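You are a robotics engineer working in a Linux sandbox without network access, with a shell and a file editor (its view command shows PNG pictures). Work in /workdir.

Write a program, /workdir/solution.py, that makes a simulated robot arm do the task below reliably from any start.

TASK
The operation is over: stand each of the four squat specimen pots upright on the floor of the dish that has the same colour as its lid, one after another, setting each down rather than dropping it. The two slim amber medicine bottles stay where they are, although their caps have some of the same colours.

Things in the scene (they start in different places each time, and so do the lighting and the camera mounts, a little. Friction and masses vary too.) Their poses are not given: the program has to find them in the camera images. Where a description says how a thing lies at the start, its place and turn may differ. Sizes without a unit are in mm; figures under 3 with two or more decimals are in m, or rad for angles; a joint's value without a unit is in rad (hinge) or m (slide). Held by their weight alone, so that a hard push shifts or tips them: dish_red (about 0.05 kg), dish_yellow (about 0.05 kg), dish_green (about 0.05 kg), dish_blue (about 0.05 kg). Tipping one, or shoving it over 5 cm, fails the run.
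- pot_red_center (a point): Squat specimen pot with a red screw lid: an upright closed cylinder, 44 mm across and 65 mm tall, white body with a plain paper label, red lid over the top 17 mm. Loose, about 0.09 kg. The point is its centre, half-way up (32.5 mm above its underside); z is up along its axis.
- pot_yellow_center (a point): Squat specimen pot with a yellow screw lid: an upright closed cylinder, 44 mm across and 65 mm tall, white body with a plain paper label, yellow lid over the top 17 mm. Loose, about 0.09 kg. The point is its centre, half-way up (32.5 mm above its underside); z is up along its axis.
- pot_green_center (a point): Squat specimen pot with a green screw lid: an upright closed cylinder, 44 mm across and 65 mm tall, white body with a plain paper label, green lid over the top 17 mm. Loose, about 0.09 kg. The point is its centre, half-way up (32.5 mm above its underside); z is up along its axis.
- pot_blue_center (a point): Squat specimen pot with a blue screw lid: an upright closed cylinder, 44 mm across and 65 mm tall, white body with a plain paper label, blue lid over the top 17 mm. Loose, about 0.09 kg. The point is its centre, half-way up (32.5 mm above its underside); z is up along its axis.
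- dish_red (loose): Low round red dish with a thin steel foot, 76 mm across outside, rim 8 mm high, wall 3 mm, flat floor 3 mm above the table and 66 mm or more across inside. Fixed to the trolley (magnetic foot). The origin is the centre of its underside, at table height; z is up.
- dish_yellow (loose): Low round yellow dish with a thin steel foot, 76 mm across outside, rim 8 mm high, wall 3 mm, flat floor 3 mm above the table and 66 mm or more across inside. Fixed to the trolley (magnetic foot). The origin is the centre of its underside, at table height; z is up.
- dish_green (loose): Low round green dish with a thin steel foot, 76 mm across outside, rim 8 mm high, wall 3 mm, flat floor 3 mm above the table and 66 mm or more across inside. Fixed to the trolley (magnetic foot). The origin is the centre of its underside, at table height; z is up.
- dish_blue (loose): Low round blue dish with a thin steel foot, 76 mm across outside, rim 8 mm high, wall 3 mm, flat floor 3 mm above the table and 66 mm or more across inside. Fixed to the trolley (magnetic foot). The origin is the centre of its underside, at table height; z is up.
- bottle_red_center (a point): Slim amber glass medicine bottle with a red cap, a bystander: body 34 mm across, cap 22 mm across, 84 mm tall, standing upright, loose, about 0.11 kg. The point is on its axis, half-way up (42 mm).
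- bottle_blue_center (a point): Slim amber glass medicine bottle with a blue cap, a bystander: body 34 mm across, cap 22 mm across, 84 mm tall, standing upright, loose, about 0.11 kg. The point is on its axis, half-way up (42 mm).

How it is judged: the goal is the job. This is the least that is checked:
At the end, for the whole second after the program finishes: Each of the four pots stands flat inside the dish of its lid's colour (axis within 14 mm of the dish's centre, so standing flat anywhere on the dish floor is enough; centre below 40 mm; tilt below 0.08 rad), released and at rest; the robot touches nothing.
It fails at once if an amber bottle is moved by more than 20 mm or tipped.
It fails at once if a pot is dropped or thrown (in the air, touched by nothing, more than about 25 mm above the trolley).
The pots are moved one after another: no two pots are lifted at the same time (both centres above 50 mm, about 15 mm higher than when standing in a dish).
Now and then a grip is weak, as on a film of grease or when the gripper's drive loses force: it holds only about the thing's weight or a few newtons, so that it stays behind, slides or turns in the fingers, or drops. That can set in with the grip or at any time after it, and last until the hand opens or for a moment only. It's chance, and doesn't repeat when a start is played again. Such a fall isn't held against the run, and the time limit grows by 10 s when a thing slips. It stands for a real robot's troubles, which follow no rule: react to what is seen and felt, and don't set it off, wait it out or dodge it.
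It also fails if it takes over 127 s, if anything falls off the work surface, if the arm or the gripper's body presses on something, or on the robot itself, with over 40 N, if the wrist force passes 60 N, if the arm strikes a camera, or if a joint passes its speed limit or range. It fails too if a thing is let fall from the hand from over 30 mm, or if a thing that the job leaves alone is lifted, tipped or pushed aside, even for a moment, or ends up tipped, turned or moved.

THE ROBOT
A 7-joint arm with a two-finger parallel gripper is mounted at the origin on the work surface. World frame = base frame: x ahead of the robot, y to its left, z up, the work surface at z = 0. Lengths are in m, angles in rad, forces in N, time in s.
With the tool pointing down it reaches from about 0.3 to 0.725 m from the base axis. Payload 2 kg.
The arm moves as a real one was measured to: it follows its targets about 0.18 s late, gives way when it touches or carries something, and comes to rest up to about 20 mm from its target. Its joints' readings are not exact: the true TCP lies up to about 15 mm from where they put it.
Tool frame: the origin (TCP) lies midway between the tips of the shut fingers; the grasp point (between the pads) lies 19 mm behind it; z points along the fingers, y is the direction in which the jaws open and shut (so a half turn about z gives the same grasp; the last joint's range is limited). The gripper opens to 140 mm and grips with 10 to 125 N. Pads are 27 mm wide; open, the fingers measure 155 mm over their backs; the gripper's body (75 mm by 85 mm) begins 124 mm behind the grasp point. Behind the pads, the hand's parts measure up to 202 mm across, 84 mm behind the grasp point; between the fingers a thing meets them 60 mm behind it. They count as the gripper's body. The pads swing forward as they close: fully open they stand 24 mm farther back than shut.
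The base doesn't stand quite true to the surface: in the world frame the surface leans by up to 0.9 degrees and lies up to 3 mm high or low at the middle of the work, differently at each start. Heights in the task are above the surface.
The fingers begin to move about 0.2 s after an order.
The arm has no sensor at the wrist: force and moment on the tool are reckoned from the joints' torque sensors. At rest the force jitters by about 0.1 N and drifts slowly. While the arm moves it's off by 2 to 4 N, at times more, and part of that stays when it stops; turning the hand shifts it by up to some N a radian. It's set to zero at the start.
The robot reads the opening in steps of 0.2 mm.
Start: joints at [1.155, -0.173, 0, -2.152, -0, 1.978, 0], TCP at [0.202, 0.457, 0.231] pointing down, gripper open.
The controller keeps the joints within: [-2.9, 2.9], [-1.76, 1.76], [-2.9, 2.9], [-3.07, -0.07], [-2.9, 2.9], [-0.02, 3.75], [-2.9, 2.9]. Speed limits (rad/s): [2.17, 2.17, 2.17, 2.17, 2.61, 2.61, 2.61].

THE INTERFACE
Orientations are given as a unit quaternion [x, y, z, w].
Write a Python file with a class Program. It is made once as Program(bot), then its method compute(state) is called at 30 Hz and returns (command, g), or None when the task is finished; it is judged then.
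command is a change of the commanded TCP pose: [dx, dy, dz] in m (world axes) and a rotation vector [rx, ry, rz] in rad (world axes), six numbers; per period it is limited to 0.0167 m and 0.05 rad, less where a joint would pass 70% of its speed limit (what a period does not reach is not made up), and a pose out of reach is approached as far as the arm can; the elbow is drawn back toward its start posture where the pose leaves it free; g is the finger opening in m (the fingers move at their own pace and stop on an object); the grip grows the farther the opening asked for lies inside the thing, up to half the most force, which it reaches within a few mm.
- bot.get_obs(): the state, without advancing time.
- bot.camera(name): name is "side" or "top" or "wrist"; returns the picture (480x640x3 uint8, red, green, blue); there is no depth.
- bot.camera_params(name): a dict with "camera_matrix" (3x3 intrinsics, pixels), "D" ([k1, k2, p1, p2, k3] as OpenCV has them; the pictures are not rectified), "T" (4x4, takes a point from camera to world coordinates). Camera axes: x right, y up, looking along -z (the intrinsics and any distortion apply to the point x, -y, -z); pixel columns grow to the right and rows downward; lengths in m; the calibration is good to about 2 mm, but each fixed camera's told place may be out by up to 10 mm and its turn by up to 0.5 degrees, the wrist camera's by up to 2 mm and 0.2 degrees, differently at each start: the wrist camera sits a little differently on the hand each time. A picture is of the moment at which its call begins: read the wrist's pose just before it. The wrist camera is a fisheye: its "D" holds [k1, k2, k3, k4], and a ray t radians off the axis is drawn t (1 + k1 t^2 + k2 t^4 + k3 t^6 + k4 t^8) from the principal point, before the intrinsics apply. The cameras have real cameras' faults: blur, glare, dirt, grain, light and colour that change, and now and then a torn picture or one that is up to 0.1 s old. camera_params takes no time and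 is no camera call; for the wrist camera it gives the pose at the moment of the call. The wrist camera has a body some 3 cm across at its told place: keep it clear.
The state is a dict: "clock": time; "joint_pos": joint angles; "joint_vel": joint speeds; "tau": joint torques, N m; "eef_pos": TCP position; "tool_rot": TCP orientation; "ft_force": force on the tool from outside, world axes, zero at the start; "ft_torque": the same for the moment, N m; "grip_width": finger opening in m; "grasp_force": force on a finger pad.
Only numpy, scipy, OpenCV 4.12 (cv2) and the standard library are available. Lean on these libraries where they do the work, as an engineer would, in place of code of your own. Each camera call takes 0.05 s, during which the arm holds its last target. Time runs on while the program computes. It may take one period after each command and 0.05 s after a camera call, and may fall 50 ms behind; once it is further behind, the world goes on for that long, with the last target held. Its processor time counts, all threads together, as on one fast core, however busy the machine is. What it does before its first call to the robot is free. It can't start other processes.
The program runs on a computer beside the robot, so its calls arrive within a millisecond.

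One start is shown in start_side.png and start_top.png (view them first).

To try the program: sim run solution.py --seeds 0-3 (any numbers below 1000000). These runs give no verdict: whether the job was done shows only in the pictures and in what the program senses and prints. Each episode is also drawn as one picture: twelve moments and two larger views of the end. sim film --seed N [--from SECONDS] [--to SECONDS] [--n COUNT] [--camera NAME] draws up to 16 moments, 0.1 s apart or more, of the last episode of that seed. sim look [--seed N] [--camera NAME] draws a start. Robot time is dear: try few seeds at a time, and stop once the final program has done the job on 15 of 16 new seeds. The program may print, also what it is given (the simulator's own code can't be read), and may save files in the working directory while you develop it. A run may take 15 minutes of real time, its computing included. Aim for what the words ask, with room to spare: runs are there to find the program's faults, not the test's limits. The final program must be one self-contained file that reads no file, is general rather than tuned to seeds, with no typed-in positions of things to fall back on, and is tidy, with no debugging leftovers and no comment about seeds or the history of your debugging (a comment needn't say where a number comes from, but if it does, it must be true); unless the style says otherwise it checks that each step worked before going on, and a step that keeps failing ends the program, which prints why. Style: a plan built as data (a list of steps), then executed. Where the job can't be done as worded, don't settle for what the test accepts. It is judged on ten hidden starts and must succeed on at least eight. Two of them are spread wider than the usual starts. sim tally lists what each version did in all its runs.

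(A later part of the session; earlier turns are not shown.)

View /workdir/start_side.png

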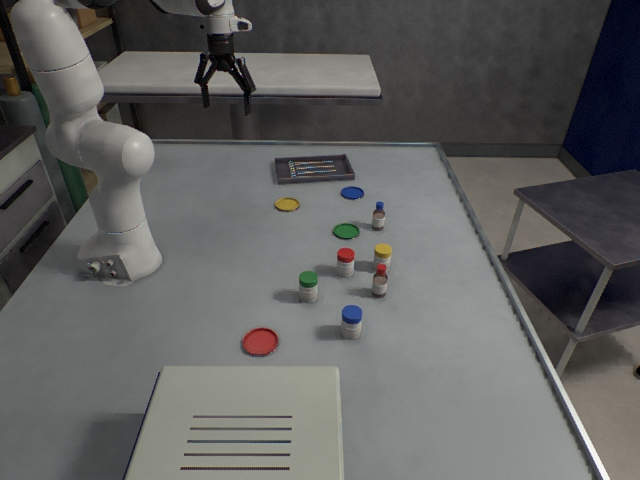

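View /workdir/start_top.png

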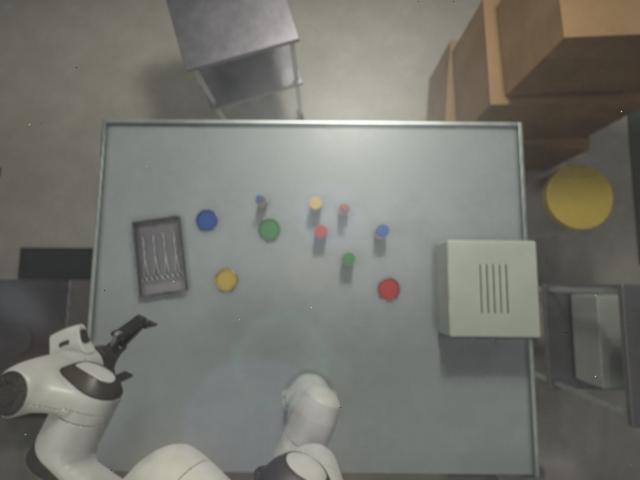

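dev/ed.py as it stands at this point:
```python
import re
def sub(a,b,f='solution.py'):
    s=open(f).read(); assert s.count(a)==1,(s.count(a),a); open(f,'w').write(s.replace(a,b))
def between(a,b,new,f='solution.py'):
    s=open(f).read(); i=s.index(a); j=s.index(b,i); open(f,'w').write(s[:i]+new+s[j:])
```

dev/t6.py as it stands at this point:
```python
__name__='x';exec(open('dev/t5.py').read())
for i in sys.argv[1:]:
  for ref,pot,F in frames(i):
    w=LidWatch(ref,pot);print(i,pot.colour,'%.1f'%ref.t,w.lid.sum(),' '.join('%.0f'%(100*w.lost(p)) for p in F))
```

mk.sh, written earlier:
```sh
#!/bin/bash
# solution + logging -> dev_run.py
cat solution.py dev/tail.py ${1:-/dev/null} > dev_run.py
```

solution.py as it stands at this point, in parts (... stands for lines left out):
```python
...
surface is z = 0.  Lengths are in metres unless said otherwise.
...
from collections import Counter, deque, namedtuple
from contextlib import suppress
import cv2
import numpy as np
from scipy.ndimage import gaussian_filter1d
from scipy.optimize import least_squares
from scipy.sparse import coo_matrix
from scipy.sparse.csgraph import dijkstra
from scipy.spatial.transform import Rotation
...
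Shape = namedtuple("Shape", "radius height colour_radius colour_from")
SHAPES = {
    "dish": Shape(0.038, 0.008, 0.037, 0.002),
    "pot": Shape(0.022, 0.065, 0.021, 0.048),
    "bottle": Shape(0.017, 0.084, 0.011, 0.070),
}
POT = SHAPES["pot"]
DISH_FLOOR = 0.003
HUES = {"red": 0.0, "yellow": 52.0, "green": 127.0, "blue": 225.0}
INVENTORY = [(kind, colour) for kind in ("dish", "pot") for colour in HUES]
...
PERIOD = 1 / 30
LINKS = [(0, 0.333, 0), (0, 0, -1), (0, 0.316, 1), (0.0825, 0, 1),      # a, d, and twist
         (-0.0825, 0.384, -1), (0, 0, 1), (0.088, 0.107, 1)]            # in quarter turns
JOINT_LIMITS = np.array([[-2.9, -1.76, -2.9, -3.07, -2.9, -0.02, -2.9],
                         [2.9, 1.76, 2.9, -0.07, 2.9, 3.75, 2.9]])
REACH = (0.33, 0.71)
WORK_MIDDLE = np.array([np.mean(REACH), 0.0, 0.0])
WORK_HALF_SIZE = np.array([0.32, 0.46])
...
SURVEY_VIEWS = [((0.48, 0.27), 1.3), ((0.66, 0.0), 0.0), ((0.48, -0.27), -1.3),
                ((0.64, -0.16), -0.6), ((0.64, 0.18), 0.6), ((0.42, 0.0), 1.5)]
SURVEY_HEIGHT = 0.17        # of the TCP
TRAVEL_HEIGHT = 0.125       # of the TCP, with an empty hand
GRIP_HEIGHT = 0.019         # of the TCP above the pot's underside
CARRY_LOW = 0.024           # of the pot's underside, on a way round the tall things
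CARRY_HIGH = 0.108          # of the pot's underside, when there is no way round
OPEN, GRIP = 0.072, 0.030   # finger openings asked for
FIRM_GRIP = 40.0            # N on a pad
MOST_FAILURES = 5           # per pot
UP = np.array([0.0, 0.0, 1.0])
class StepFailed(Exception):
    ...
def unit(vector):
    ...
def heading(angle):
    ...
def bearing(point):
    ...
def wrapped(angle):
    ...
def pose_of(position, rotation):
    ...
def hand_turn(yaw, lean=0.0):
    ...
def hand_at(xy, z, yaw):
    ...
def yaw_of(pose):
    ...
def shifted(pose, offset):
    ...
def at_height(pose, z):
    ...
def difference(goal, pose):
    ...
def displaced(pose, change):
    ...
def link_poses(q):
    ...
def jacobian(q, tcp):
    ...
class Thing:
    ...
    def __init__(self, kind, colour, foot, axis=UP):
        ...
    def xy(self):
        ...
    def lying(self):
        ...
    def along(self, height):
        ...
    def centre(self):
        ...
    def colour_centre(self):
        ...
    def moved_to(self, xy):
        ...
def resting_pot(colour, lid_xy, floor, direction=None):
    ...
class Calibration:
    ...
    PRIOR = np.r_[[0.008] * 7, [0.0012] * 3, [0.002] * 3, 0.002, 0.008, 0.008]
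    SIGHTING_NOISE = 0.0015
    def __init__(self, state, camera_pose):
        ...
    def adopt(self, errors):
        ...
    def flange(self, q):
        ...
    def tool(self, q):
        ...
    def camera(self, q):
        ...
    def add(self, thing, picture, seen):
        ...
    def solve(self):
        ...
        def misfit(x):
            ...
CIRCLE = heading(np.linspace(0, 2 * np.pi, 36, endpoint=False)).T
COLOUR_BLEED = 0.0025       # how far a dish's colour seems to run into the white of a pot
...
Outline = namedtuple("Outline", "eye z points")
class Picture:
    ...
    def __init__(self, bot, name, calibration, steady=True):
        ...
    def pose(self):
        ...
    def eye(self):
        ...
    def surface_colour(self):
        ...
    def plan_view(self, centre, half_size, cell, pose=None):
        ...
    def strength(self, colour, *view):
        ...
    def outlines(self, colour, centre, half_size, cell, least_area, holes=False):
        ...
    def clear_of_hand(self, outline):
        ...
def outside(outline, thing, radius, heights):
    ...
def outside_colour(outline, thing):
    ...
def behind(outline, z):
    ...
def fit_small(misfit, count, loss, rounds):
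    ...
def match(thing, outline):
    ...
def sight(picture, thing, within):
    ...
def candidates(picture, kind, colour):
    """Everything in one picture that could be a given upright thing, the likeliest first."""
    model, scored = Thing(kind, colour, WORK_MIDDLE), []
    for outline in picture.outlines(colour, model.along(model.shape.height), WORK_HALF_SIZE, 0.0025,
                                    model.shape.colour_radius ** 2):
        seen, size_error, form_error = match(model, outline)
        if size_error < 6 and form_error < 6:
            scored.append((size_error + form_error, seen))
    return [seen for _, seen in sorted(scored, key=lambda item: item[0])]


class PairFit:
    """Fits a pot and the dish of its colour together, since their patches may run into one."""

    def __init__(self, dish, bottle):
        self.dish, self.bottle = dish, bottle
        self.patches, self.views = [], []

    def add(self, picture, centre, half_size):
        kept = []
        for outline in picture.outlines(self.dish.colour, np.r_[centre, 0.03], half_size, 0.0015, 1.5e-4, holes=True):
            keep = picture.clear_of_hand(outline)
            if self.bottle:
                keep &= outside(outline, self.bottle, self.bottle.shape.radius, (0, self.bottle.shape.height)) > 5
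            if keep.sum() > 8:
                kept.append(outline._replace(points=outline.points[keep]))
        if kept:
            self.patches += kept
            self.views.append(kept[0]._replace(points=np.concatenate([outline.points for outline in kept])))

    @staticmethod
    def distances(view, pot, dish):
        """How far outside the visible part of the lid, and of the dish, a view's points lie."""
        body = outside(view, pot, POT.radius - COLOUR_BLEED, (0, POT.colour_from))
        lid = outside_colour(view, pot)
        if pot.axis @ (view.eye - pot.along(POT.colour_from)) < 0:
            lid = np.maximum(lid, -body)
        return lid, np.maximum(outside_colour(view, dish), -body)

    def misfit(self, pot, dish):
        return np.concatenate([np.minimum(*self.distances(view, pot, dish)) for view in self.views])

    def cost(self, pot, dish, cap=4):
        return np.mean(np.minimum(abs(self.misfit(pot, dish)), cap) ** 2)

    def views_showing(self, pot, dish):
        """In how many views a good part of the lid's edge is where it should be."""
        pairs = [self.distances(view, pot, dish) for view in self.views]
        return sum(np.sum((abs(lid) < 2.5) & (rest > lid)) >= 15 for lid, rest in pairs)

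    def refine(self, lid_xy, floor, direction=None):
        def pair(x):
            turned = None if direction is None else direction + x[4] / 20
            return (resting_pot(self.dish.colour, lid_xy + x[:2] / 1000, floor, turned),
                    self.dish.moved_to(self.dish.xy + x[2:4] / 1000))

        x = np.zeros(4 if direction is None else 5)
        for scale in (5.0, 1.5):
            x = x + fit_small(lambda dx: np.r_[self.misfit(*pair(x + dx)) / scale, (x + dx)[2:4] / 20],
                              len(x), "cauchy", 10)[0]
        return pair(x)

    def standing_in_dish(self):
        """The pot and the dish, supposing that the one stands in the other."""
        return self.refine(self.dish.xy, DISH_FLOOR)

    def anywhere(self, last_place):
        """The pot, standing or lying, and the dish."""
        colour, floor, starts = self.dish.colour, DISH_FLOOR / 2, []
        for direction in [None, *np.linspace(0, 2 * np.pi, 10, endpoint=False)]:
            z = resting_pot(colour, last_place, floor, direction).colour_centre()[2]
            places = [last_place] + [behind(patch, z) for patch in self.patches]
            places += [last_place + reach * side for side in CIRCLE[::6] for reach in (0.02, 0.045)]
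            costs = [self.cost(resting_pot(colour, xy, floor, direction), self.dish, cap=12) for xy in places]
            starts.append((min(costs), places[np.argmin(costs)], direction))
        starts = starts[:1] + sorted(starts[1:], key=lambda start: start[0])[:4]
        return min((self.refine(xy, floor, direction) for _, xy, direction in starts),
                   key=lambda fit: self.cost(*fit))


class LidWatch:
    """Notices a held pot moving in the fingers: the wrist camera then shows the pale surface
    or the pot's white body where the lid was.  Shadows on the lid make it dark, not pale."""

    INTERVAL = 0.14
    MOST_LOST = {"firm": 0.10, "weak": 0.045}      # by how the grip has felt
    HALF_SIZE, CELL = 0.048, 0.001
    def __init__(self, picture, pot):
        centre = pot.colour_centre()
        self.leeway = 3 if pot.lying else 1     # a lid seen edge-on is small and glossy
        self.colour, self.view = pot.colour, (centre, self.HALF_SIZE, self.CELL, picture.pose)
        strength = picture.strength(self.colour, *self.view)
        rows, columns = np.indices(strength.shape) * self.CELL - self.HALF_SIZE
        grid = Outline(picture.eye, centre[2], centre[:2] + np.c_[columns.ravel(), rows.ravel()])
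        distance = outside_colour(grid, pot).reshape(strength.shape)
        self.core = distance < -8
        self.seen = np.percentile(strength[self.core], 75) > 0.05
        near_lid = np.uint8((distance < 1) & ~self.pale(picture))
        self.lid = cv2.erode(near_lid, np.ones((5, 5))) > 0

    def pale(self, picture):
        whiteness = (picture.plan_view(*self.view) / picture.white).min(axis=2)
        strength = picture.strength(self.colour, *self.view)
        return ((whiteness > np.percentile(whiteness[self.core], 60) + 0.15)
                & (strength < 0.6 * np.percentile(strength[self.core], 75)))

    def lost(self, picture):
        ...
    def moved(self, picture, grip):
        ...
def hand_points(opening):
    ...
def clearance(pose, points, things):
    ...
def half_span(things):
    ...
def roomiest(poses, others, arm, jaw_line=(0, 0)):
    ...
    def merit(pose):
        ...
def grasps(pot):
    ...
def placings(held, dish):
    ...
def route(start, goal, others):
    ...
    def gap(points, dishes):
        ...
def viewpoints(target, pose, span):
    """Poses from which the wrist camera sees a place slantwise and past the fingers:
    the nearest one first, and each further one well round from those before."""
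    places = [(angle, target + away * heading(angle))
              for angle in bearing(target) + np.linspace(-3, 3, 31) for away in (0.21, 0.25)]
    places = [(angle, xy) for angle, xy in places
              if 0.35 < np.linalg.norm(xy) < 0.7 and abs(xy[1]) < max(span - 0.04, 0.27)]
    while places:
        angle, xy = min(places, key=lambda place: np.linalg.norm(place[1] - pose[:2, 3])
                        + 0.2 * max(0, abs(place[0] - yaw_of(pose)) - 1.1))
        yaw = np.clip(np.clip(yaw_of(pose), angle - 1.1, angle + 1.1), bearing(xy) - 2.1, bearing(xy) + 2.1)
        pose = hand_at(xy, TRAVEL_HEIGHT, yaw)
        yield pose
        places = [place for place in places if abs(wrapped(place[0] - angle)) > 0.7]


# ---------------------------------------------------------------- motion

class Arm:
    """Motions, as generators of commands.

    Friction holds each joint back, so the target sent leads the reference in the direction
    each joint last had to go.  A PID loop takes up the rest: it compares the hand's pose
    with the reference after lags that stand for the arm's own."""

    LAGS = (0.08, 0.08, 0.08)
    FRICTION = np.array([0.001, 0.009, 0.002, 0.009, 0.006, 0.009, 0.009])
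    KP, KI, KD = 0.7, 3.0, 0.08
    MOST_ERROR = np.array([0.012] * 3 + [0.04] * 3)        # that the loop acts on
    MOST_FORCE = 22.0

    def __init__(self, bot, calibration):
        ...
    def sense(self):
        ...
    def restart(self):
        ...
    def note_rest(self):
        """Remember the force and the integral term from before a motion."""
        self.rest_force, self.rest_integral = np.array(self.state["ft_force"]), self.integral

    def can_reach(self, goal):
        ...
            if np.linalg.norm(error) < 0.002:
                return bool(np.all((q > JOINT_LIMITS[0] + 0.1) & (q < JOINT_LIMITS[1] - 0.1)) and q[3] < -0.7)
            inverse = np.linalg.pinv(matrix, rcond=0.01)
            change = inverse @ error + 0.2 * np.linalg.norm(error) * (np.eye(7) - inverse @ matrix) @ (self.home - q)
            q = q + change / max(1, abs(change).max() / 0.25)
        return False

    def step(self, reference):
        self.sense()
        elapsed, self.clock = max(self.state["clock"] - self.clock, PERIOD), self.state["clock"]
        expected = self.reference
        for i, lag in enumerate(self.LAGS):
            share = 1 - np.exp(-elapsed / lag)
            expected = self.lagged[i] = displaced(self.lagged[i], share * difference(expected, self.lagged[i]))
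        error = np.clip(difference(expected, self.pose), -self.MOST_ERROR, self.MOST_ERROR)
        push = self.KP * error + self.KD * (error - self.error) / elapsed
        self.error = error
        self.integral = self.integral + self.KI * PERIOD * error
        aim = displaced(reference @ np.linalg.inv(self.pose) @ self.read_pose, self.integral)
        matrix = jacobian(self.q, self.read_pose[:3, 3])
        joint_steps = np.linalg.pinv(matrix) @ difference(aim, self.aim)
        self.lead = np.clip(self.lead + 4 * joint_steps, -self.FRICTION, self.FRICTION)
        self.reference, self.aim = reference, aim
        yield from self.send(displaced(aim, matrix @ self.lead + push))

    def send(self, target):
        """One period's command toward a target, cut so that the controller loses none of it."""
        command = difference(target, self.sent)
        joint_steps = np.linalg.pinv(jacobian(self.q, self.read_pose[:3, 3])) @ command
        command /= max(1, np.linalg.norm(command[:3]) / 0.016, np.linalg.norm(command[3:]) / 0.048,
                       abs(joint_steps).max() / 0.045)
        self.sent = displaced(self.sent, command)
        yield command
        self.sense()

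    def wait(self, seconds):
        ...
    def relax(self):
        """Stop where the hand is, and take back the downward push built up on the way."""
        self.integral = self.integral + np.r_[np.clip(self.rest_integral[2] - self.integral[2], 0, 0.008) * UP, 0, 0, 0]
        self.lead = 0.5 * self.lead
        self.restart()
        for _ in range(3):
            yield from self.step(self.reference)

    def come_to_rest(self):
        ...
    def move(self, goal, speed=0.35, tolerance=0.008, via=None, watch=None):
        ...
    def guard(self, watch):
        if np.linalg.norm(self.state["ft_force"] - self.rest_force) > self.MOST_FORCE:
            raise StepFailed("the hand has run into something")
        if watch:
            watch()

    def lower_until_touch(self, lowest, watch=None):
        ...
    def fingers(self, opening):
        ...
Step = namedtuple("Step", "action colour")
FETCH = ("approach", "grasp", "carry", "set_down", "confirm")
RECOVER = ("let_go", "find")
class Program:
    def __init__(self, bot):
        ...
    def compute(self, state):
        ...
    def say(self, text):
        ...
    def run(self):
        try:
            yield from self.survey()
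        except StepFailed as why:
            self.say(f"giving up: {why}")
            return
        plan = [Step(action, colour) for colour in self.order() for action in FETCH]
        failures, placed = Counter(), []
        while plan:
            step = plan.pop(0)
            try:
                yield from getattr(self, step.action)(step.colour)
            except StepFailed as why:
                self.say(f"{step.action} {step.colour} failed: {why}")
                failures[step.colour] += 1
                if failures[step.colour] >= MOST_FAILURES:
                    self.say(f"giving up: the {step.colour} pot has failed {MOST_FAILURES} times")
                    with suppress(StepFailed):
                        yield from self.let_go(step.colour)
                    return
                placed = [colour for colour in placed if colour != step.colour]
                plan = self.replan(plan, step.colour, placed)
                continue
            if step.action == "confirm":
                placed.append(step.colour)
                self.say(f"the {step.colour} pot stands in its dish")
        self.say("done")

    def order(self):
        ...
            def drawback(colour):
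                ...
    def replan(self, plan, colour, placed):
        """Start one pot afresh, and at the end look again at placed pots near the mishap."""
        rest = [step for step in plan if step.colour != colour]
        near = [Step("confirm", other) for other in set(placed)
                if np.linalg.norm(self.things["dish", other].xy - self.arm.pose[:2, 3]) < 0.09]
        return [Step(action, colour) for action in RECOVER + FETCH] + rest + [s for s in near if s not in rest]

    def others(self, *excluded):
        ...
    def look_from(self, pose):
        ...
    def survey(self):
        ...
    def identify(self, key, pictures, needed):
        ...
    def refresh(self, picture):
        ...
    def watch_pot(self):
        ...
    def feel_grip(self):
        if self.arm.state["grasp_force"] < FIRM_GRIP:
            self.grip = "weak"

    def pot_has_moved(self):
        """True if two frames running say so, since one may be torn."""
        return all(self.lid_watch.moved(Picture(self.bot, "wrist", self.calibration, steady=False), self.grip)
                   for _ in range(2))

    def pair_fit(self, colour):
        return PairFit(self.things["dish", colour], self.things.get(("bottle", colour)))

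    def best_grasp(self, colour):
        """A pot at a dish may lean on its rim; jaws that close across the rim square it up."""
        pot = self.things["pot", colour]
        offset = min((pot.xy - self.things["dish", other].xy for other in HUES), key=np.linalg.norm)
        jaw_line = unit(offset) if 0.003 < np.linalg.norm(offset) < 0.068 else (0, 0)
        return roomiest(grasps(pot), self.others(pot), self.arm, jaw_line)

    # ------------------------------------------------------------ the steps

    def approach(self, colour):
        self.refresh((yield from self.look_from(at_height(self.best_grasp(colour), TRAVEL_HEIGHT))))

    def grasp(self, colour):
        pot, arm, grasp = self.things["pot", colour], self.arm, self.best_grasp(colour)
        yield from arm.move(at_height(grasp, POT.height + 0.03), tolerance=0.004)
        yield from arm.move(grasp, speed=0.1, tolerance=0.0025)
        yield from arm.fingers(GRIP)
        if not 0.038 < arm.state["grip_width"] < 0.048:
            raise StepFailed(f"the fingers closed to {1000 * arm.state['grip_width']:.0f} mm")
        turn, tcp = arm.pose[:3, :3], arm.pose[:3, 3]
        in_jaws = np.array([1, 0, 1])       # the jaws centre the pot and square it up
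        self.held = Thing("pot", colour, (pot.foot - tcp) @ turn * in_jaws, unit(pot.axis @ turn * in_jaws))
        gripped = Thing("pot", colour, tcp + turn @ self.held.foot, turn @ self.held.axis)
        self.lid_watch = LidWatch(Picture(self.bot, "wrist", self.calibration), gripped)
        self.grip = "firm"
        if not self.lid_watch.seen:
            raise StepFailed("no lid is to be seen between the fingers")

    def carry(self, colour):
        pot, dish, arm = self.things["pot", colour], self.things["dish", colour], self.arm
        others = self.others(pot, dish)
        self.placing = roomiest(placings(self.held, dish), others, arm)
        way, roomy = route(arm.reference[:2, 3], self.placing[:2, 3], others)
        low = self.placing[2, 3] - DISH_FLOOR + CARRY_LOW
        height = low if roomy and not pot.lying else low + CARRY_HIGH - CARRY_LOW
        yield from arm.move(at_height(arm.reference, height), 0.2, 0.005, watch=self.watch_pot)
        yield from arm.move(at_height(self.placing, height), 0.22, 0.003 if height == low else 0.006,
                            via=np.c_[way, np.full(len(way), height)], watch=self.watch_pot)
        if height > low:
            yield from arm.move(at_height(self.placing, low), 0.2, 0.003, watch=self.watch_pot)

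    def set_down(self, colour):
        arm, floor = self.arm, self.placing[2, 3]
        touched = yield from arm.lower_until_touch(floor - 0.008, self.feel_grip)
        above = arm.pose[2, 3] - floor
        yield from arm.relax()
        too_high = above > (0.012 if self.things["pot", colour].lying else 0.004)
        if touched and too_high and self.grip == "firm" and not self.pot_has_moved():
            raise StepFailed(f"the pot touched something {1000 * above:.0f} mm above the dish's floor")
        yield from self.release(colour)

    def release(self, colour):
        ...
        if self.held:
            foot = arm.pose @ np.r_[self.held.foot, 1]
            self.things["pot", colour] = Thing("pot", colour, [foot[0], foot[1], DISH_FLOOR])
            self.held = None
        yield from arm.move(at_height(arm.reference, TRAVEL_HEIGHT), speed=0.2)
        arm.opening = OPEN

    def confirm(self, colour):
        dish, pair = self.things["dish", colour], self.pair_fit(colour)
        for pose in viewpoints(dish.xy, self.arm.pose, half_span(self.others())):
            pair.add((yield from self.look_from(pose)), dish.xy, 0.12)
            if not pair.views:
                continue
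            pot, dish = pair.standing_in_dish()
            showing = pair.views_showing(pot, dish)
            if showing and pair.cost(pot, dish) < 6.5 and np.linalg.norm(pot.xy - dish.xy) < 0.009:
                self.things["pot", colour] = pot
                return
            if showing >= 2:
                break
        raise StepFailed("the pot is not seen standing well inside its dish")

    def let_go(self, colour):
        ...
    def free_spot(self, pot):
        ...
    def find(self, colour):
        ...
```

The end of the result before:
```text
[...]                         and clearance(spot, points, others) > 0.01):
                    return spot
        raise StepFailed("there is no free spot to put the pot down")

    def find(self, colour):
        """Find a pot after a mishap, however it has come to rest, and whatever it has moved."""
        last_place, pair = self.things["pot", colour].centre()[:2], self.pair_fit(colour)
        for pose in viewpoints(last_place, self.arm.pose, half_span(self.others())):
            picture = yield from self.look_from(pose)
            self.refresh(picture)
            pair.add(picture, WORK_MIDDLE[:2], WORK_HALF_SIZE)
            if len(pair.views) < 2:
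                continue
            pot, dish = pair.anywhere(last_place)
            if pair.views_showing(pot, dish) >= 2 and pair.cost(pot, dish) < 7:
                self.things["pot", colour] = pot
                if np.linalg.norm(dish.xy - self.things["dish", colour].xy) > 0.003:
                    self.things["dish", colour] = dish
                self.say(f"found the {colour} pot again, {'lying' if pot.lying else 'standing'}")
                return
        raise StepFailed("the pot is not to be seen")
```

```bash
cd /workdir; python3 - <<'E'
import pickle,glob,numpy as np
for f in sorted(glob.glob('dev/run_*_06[34]*.pkl')):
    L=pickle.load(open(f,'rb'))['log'];m=0;last=None
    for l in L:
        if l[5]!=last: f0=l[0]['ft_force'];last=l[5]
        if l[1][2,3]>.035: m=max(m,np.linalg.norm(l[0]['ft_force']-f0))
    print(f,round(m,1),end='; ')
E
cat > dev/e6.py <<'E'
from ed import *
sub('''        self.seen = np.percentile(strength[self.core], 75) > 0.05
''','')
sub('''        strength = picture.strength(self.colour, *self.view)
        rows, columns = np.indices(strength.shape) * self.CELL - self.HALF_SIZE
''','''        size = picture.plan_view(*self.view).shape[:2]
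        rows, columns = np.indices(size) * self.CELL - self.HALF_SIZE
''')
sub('.reshape(strength.shape)','.reshape(size)')
sub('''        if not self.lid_watch.seen:
            raise StepFailed("no lid is to be seen between the fingers")
''','')
sub('"firm": 0.10','"firm": 0.09')
sub('''cut so that the controller loses none of it."""''','''cut to the controller's limits."""''')
sub('''        self.integral = self.integral + np.r_[np.clip(self.rest_integral[2] - self.integral[2], 0, 0.008) * UP, 0, 0, 0]
''','''        built_up = np.clip(self.rest_integral[2] - self.integral[2], 0, 0.008)
        self.integral = self.integral + [0, 0, built_up, 0, 0, 0]
''')
sub('''    MOST_FORCE = 22.0
''','''    MOST_FORCE = 20.0
    FORCE_PER_TURN = 5.0        # N per radian that the force reading may shift as the hand turns
''')
sub('''        """Remember the force and the integral term from before a motion."""
''','''        """Remember how things stood before a motion."""
        self.rest_yaw = yaw_of(self.pose)
''')
sub('''        if np.linalg.norm(self.state["ft_force"] - self.rest_force) > self.MOST_FORCE:''','''        allowed = self.MOST_FORCE + self.FORCE_PER_TURN * abs(yaw_of(self.pose) - self.rest_yaw)
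        if np.linalg.norm(self.state["ft_force"] - self.rest_force) > allowed:''')
sub('''                self.say(f"the {step.colour} pot stands in its dish")
''','')
sub('''            showing = pair.views_showing(pot, dish)
            if showing and pair.cost(pot, dish) < 6.5 and np.linalg.norm(pot.xy - dish.xy) < 0.009:
                self.things["pot", colour] = pot
''','''            showing, offset = pair.views_showing(pot, dish), np.linalg.norm(pot.xy - dish.xy)
            if showing and pair.cost(pot, dish) < 6.5 and offset < 0.009:
                self.things["pot", colour] = pot
                self.say(f"the {colour} pot stands in its dish, {1000 * offset:.0f} mm from the centre")
''')
sub('''        if self.arm.state["grasp_force"] < FIRM_GRIP:
            self.grip = "weak"
''','''        if self.grip == "firm" and self.arm.state["grasp_force"] < FIRM_GRIP:
            self.grip = "weak"
            self.say("the grip has weakened")
''')
sub('for other in set(placed)\n                if np','for other in HUES if other in placed\n                and np')
sub('''    def approach(self, colour):
''','''    def approach(self, colour):
        """Go above the pot and take a close look."""
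''')
sub('''    def grasp(self, colour):
''','''    def grasp(self, colour):
        """Close the fingers on the pot, and note how it sits in them."""
''')
sub('''    def carry(self, colour):
''','''    def carry(self, colour):
        """Bring the pot upright to just above its dish, low where there is room, watching it."""
''')
sub('''    def set_down(self, colour):
''','''    def set_down(self, colour):
        """Lower the pot until it is felt to stand, then release it."""
''')
sub('''    def confirm(self, colour):
''','''    def confirm(self, colour):
        """See that the pot stands well inside its dish."""
''')
sub('''    def step(self, reference):
''','''    def step(self, reference):
        """One period of following the reference."""
''')
sub('''    def pair_fit(self, colour):''','''    def pair_fit(self, colour):''')
E
PYTHONPATH=dev python3 dev/e6.py; python3 dev/t6.py shadow | head -2; time sim run solution.py --seeds 100-103
```

```text
shadow green 13.5 1389 0 0 0 0 0 0 0 0 0 0 0 0 0 0 0 0 0 0 0 0
shadow green 29.8 1488 0 0 0 0 0 0 0 0 0 0 0 0 0 0 0 0 0 0 0
seed 100: ran (76.66 s, 0.21 s of it while the program computed)
  peaks (forces smoothed over 0.04 s; joint_speed as a share of its limit): {'wrist_N': 8.04, 'joint_speed': 0.3}
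  printed:
     22.7 s  the blue pot stands in its dish, 4 mm from the centre
     39.5 s  the yellow pot stands in its dish, 2 mm from the centre
     58.2 s  the red pot stands in its dish, 2 mm from the centre
     75.4 s  the green pot stands in its dish, 1 mm from the centre
     75.4 s  done
seed 101: ran (68.11 s, 0.19 s of it while the program computed)
  peaks (forces smoothed over 0.04 s; joint_speed as a share of its limit): {'wrist_N': 7.81, 'joint_speed': 0.38}
  printed:
     21.4 s  the blue pot stands in its dish, 3 mm from the centre
     34.9 s  the red pot stands in its dish, 4 mm from the centre
     48.2 s  the yellow pot stands in its dish, 1 mm from the centre
     66.8 s  the green pot stands in its dish, 5 mm from the centre
     66.8 s  done
seed 102: ran (73.37 s, 0.2 s of it while the program computed)
  peaks (forces smoothed over 0.04 s; joint_speed as a share of its limit): {'wrist_N': 9.59, 'joint_speed': 0.4}
  printed:
     14.3 s  the grip has weakened
     26.4 s  the red pot stands in its dish, 3 mm from the centre
     39.4 s  the blue pot stands in its dish, 4 mm from the centre
     52.9 s  the green pot stands in its dish, 3 mm from the centre
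     72.1 s  the yellow pot stands in its dish, 2 mm from the centre
     72.1 s  done
seed 103: ran (71.26 s, 0.23 s of it while the program computed)
  peaks (forces smoothed over 0.04 s; joint_speed as a share of its limit): {'wrist_N': 8.64, 'joint_speed': 0.4}
  printed:
     23.9 s  the blue pot stands in its dish, 4 mm from the centre
     37.5 s  the yellow pot stands in its dish, 2 mm from the centre
     43.2 s  the grip has weakened
     51.8 s  the green pot stands in its dish, 3 mm from the centre
     70.0 s  the red pot stands in its dish, 2 mm from the centre
     70.0 s  done
seed 100 drawn, picture: /workdir/pics/film_23_100.png
seed 101 drawn, picture: /workdir/pics/film_23_101.png
seed 102 drawn, picture: /workdir/pics/film_23_102.png
seed 103 drawn, picture: /workdir/pics/film_23_103.png
4 run
Traceback (most recent call last):
  File "<stdin>", line 6, in <module>
NameError: name 'f0' is not defined. Did you mean: 'f'?

real	4m21.413s
user	0m0.046s
sys	0m0.005s
```

```bash
cd /workdir; md5sum solution.py; sim run solution.py --seeds 104-109; cat > dev/ends.py <<'E'
import sys,glob,cv2,numpy as np
r=[]
for s in sys.argv[1:]:
    im=cv2.imread(sorted(glob.glob(f'pics/film_*_{s}.png'))[-1])
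    a=cv2.resize(im[40:190,70:230],(480,450),interpolation=cv2.INTER_CUBIC);b=cv2.resize(im[490:640,970:1130],(480,450),interpolation=cv2.INTER_CUBIC)
    t=np.hstack([a,b]);cv2.putText(t,s,(5,25),0,.9,(0,0,255),2);r.append(t)
cv2.imwrite('m.png',np.vstack([np.hstack(r[i:i+2]) for i in range(0,len(r),2)]))
E
python3 dev/ends.py 100 101 102 103; cp m.png m2.png;  python3 dev/ends.py 104 105 106 107 108 109
```

View /workdir/m2.png

View /workdir/m.png

```text
0cd07e99296960ddb14e008591cbb513  solution.py
seed 104: ran (69.02 s, 0.35 s of it while the program computed)
  peaks (forces smoothed over 0.04 s; joint_speed as a share of its limit): {'wrist_N': 7.71, 'joint_speed': 0.42}
  printed:
     26.5 s  the yellow pot stands in its dish, 6 mm from the centre
     34.5 s  the grip has weakened
     39.4 s  the red pot stands in its dish, 3 mm from the centre
     47.7 s  the grip has weakened
     53.7 s  the blue pot stands in its dish, 3 mm from the centre
     67.7 s  the green pot stands in its dish, 3 mm from the centre
     67.7 s  done
seed 105: ran (94.46 s, 0.51 s of it while the program computed)
  peaks (forces smoothed over 0.04 s; joint_speed as a share of its limit): {'wrist_N': 9.44, 'joint_speed': 0.42}
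  printed:
     34.1 s  the blue pot stands in its dish, 4 mm from the centre
     38.6 s  the grip has weakened
     46.7 s  the yellow pot stands in its dish, 1 mm from the centre
     51.7 s  the grip has weakened
     54.5 s  carry green failed: the pot is slipping in the fingers
     62.1 s  found the green pot again, standing
     75.6 s  the green pot stands in its dish, 1 mm from the centre
     93.2 s  the red pot stands in its dish, 1 mm from the centre
     93.2 s  done
seed 106: ran (68.28 s, 0.2 s of it while the program computed)
  peaks (forces smoothed over 0.04 s; joint_speed as a share of its limit): {'wrist_N': 8.21, 'joint_speed': 0.35}
  printed:
     21.3 s  the green pot stands in its dish, 2 mm from the centre
     36.7 s  the blue pot stands in its dish, 4 mm from the centre
     49.5 s  the red pot stands in its dish, 1 mm from the centre
     56.1 s  the grip has weakened
     67.0 s  the yellow pot stands in its dish, 1 mm from the centre
     67.0 s  done
seed 107: ran (68.25 s, 0.3 s of it while the program computed)
  peaks (forces smoothed over 0.04 s; joint_speed as a share of its limit): {'wrist_N': 8.76, 'joint_speed': 0.42}
  printed:
     13.9 s  the grip has weakened
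     21.6 s  the red pot stands in its dish, 2 mm from the centre
     37.8 s  the blue pot stands in its dish, 2 mm from the centre
     51.8 s  the yellow pot stands in its dish, 5 mm from the centre
     67.0 s  the green pot stands in its dish, 2 mm from the centre
     67.0 s  done
seed 108: ran (122.58 s, 0.78 s of it while the program computed)
  peaks (forces smoothed over 0.04 s; joint_speed as a share of its limit): {'wrist_N': 8.22, 'joint_speed': 0.41}
  printed:
     22.2 s  the blue pot stands in its dish, 3 mm from the centre
     29.5 s  carry green failed: the pot is slipping in the fingers
     37.0 s  found the green pot again, standing
     44.8 s  carry green failed: the pot is slipping in the fingers
     52.0 s  found the green pot again, standing
     59.4 s  carry green failed: the pot is slipping in the fingers
     67.1 s  found the green pot again, standing
     74.8 s  carry green failed: the pot is slipping in the fingers
     82.3 s  found the green pot again, standing
     94.8 s  the green pot stands in its dish, 3 mm from the centre
    108.5 s  the red pot stands in its dish, 3 mm from the centre
    121.3 s  the yellow pot stands in its dish, 1 mm from the centre
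    121.3 s  done
seed 109: ran (74.62 s, 0.23 s of it while the program computed)
  peaks (forces smoothed over 0.04 s; joint_speed as a share of its limit): {'wrist_N': 9.54, 'joint_speed': 0.38}
  printed:
     26.9 s  the green pot stands in its dish, 3 mm from the centre
     43.5 s  the blue pot stands in its dish, 2 mm from the centre
     58.1 s  the yellow pot stands in its dish, 2 mm from the centre
     73.3 s  the red pot stands in its dish, 2 mm from the centre
     73.3 s  done
seed 104 drawn, picture: /workdir/pics/film_29_104.png
seed 105 drawn, picture: /workdir/pics/film_29_105.png
seed 106 drawn, picture: /workdir/pics/film_29_106.png
seed 107 drawn, picture: /workdir/pics/film_29_107.png
seed 108 drawn, picture: /workdir/pics/film_29_108.png
seed 109 drawn, picture: /workdir/pics/film_29_109.png
6 run
```

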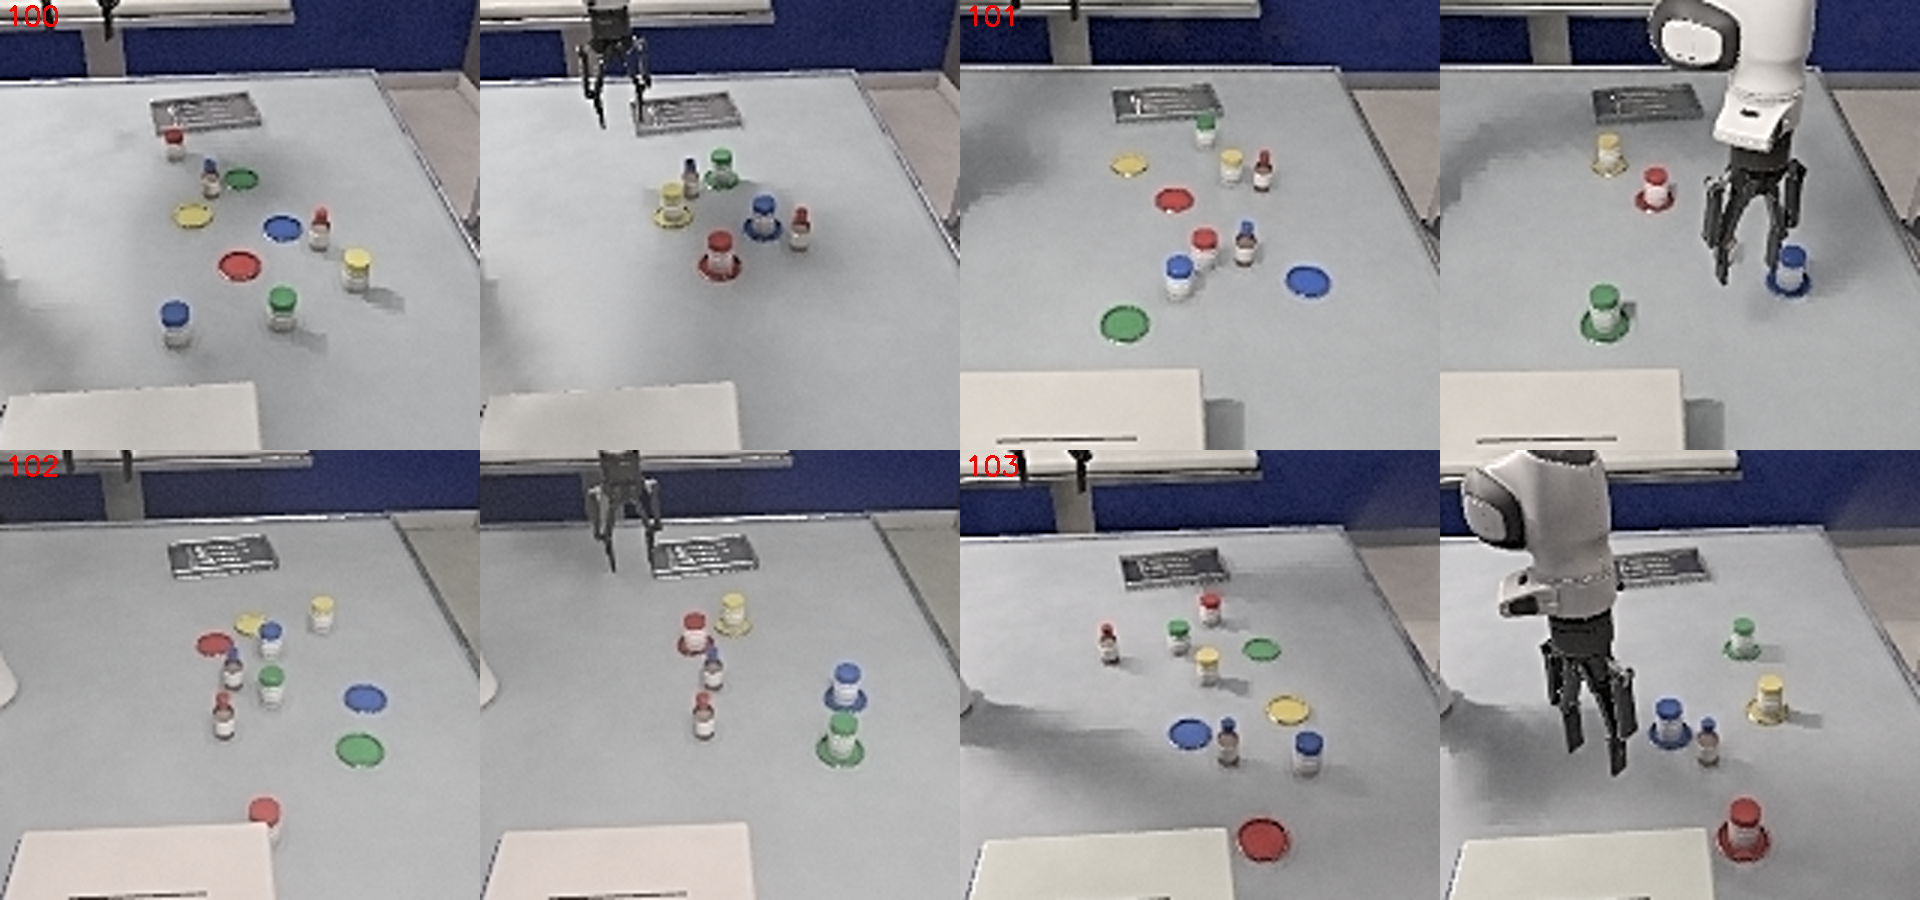

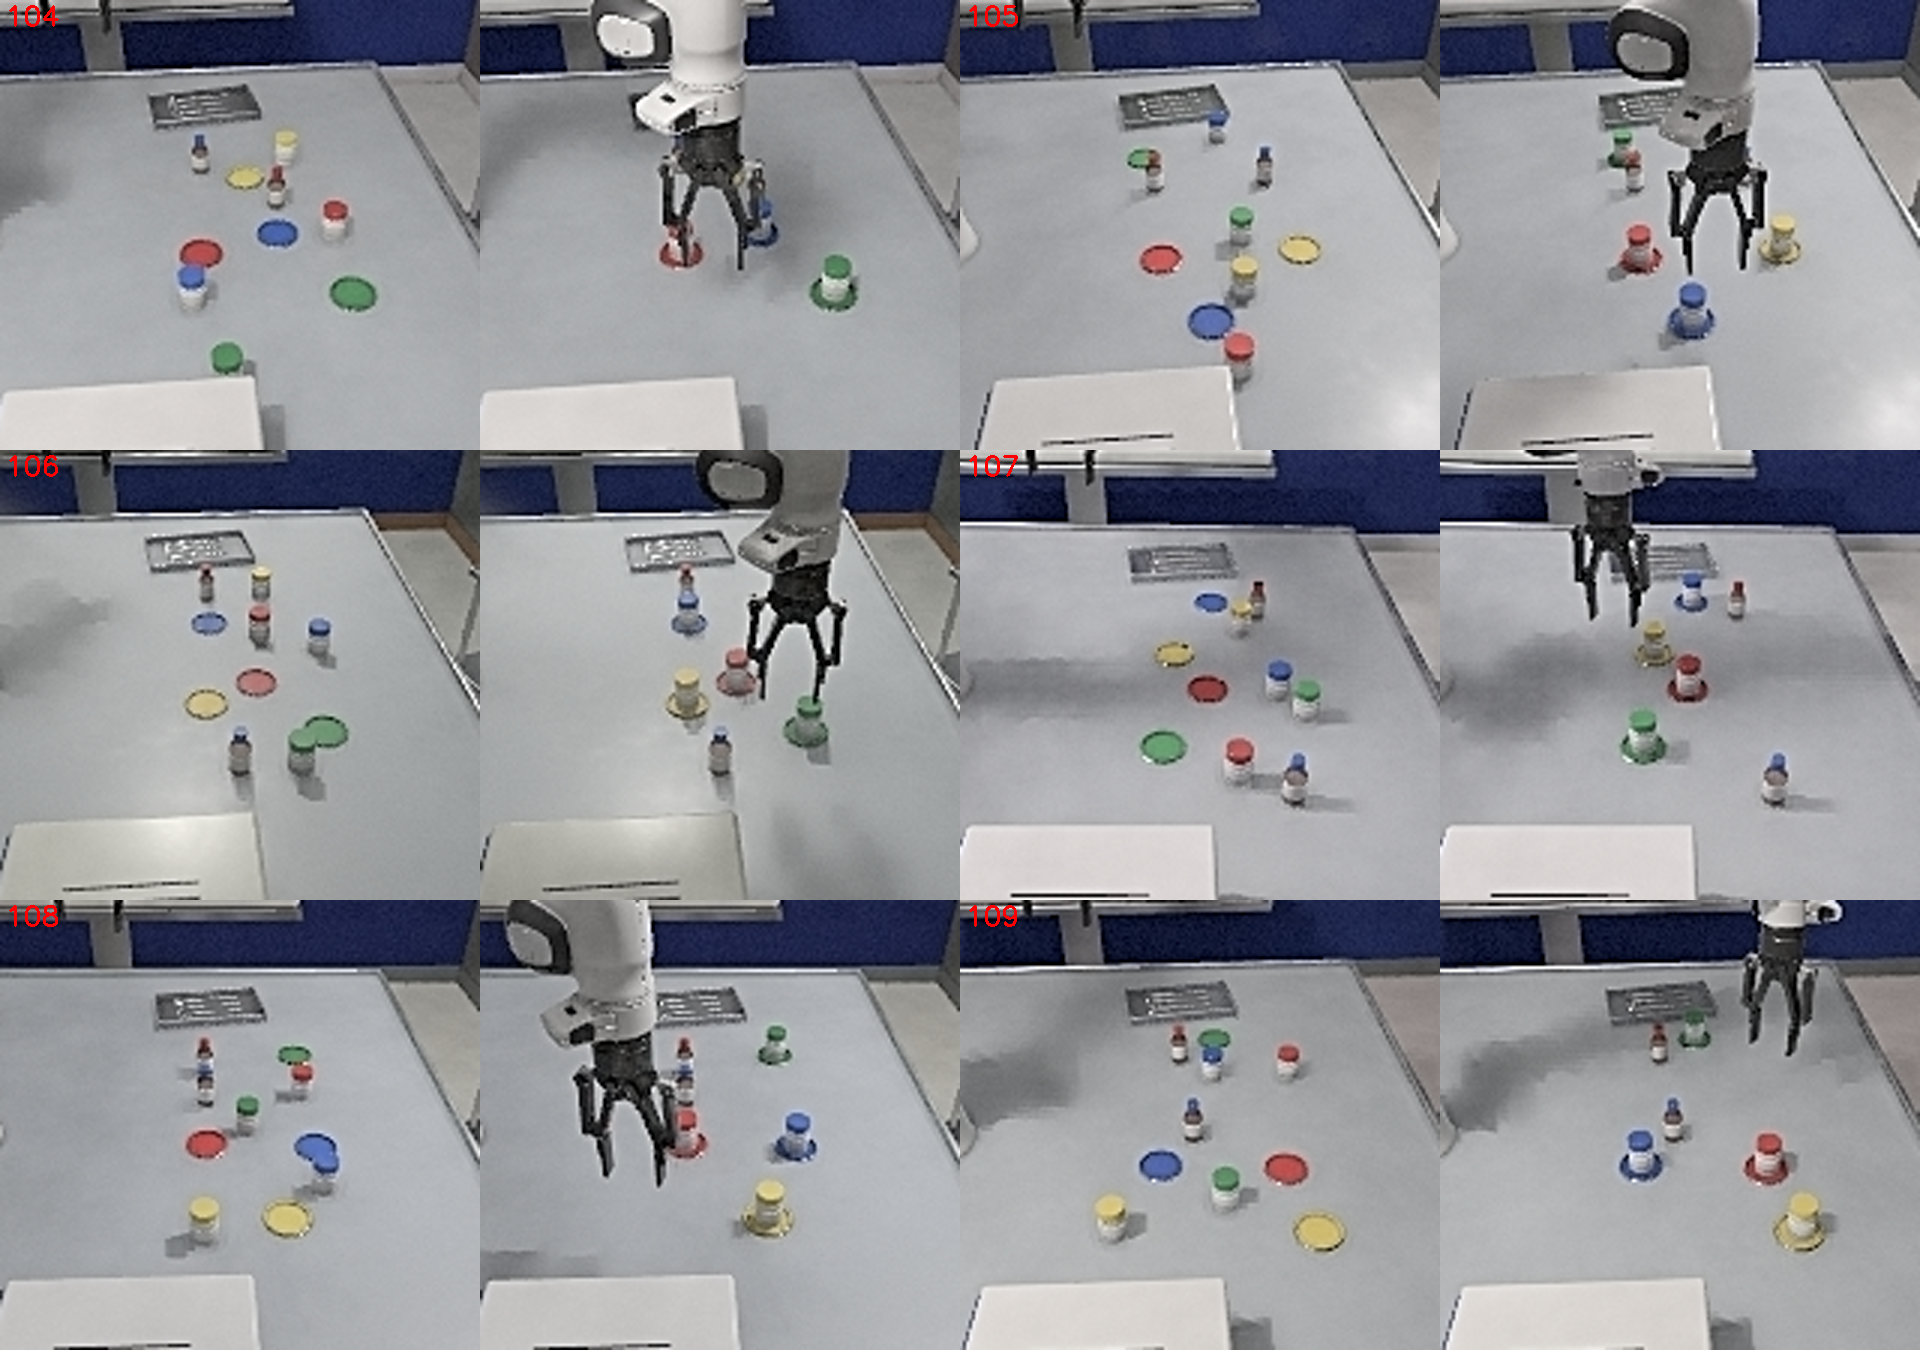

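```bash
cd /workdir; cat > dev/x5.py <<'E'
MOST_FAILURES=3
E
dev/mk.sh dev/x5.py; sim run dev_run.py --seeds 108 | tee dev/o.txt; ID=$(grep -o 'id [0-9_]*' dev/o.txt | cut -c4-); cp dev/run_$ID.pkl dev/run_108.pkl; cat > dev/t9.py <<'E'
__name__='x';exec(open('dev/t5.py').read())
rows=[]
for i in sys.argv[1:]:
  for ref,pot,F in frames(i):
    w=LidWatch(ref,pot);L=[w.lost(p) for p in F]
    if max(L+[0])<.05: continue
    r=[]
    for p in(ref,F[int(np.argmax(L))]):
        s=p.strength(pot.colour,*w.view);r+=[p.plan_view(*w.view)[...,::-1],cv2.cvtColor(np.uint8(np.clip(s*500,0,255)),cv2.COLOR_GRAY2BGR)]
    r.append(cv2.cvtColor(np.uint8(w.lid*80+w.pale(p)*160),cv2.COLOR_GRAY2BGR));rows.append(np.hstack(r));print(i,pot.colour,max(L))
cv2.imwrite('m.png',cv2.resize(np.vstack(rows),None,fx=2,fy=2))
E
python3 dev/t9.py 108 20070_0625 18848_0642 22825_0642
```

View /workdir/m.png

```text
seed 108: ran (65.64 s, 1.19 s of it while the program computed)
  peaks (forces smoothed over 0.04 s; joint_speed as a share of its limit): {'wrist_N': 9.63, 'joint_speed': 0.39}
  printed:
    id 89654_0702
            blue lostmax 0 fmin 62 zmax 48 touch True [ 0.1 -0.  -1. ]
            confirm off [-1.2 -2.3] dishmoved [1.4 1.3] cost 1.1 views 1 1
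     22.4 s  the blue pot stands in its dish, 3 mm from the centre
     29.8 s  carry green failed: the pot is slipping in the fingers
            lostmax 13 fmin 62 zmax 47 [ 0.  0.  0.  2.  5.  8. 12. 13.]
            any foot [544.   91.3   1.5] rel [ 1.9 -0.7] axis [  0.   0. 100.] dishmoved [ 0.2 -1.8] cost 5.2 views 2 2
     37.4 s  found the green pot again, standing
     45.2 s  carry green failed: the pot is slipping in the fingers
            lostmax 12 fmin 62 zmax 47 [ 0.  0.  0.  1.  4.  7. 11. 12.]
            any foot [546.9 162.    1.5] rel [-0.8  1.9] axis [  0.   0. 100.] dishmoved [ 1.4 -0.9] cost 5.2 views 2 2
     52.9 s  found the green pot again, standing
     60.8 s  carry green failed: the pot is slipping in the fingers
     60.8 s  giving up: the green pot has failed 3 times
            lostmax 14 fmin 62 zmax 47 [ 0.  0.  0.  2.  4.  8. 12. 14.]
    calib [  0.    4.8  -1.6  -8.8  15.3  -3.4 -21.1   0.6   0.7  -0.2  -0.2  -0.4   0.5  -1.5  -4.8  13.1] 75 clear {'grasp': 36, 'carry': 41, 'set_down': 81, 'let_go': 42}
seed 108 drawn, picture: /workdir/pics/film_30_108.png
1 run
108 green 0.13293051359516617
108 green 0.12979351032448377
108 green 0.13749114103472715
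20070_0625 green 0.07174887892376682
18848_0642 yellow 0.10583153347732181
18848_0642 red 0.09594383775351015
22825_0642 blue 0.20784023668639054
22825_0642 green 0.10564399421128799
```

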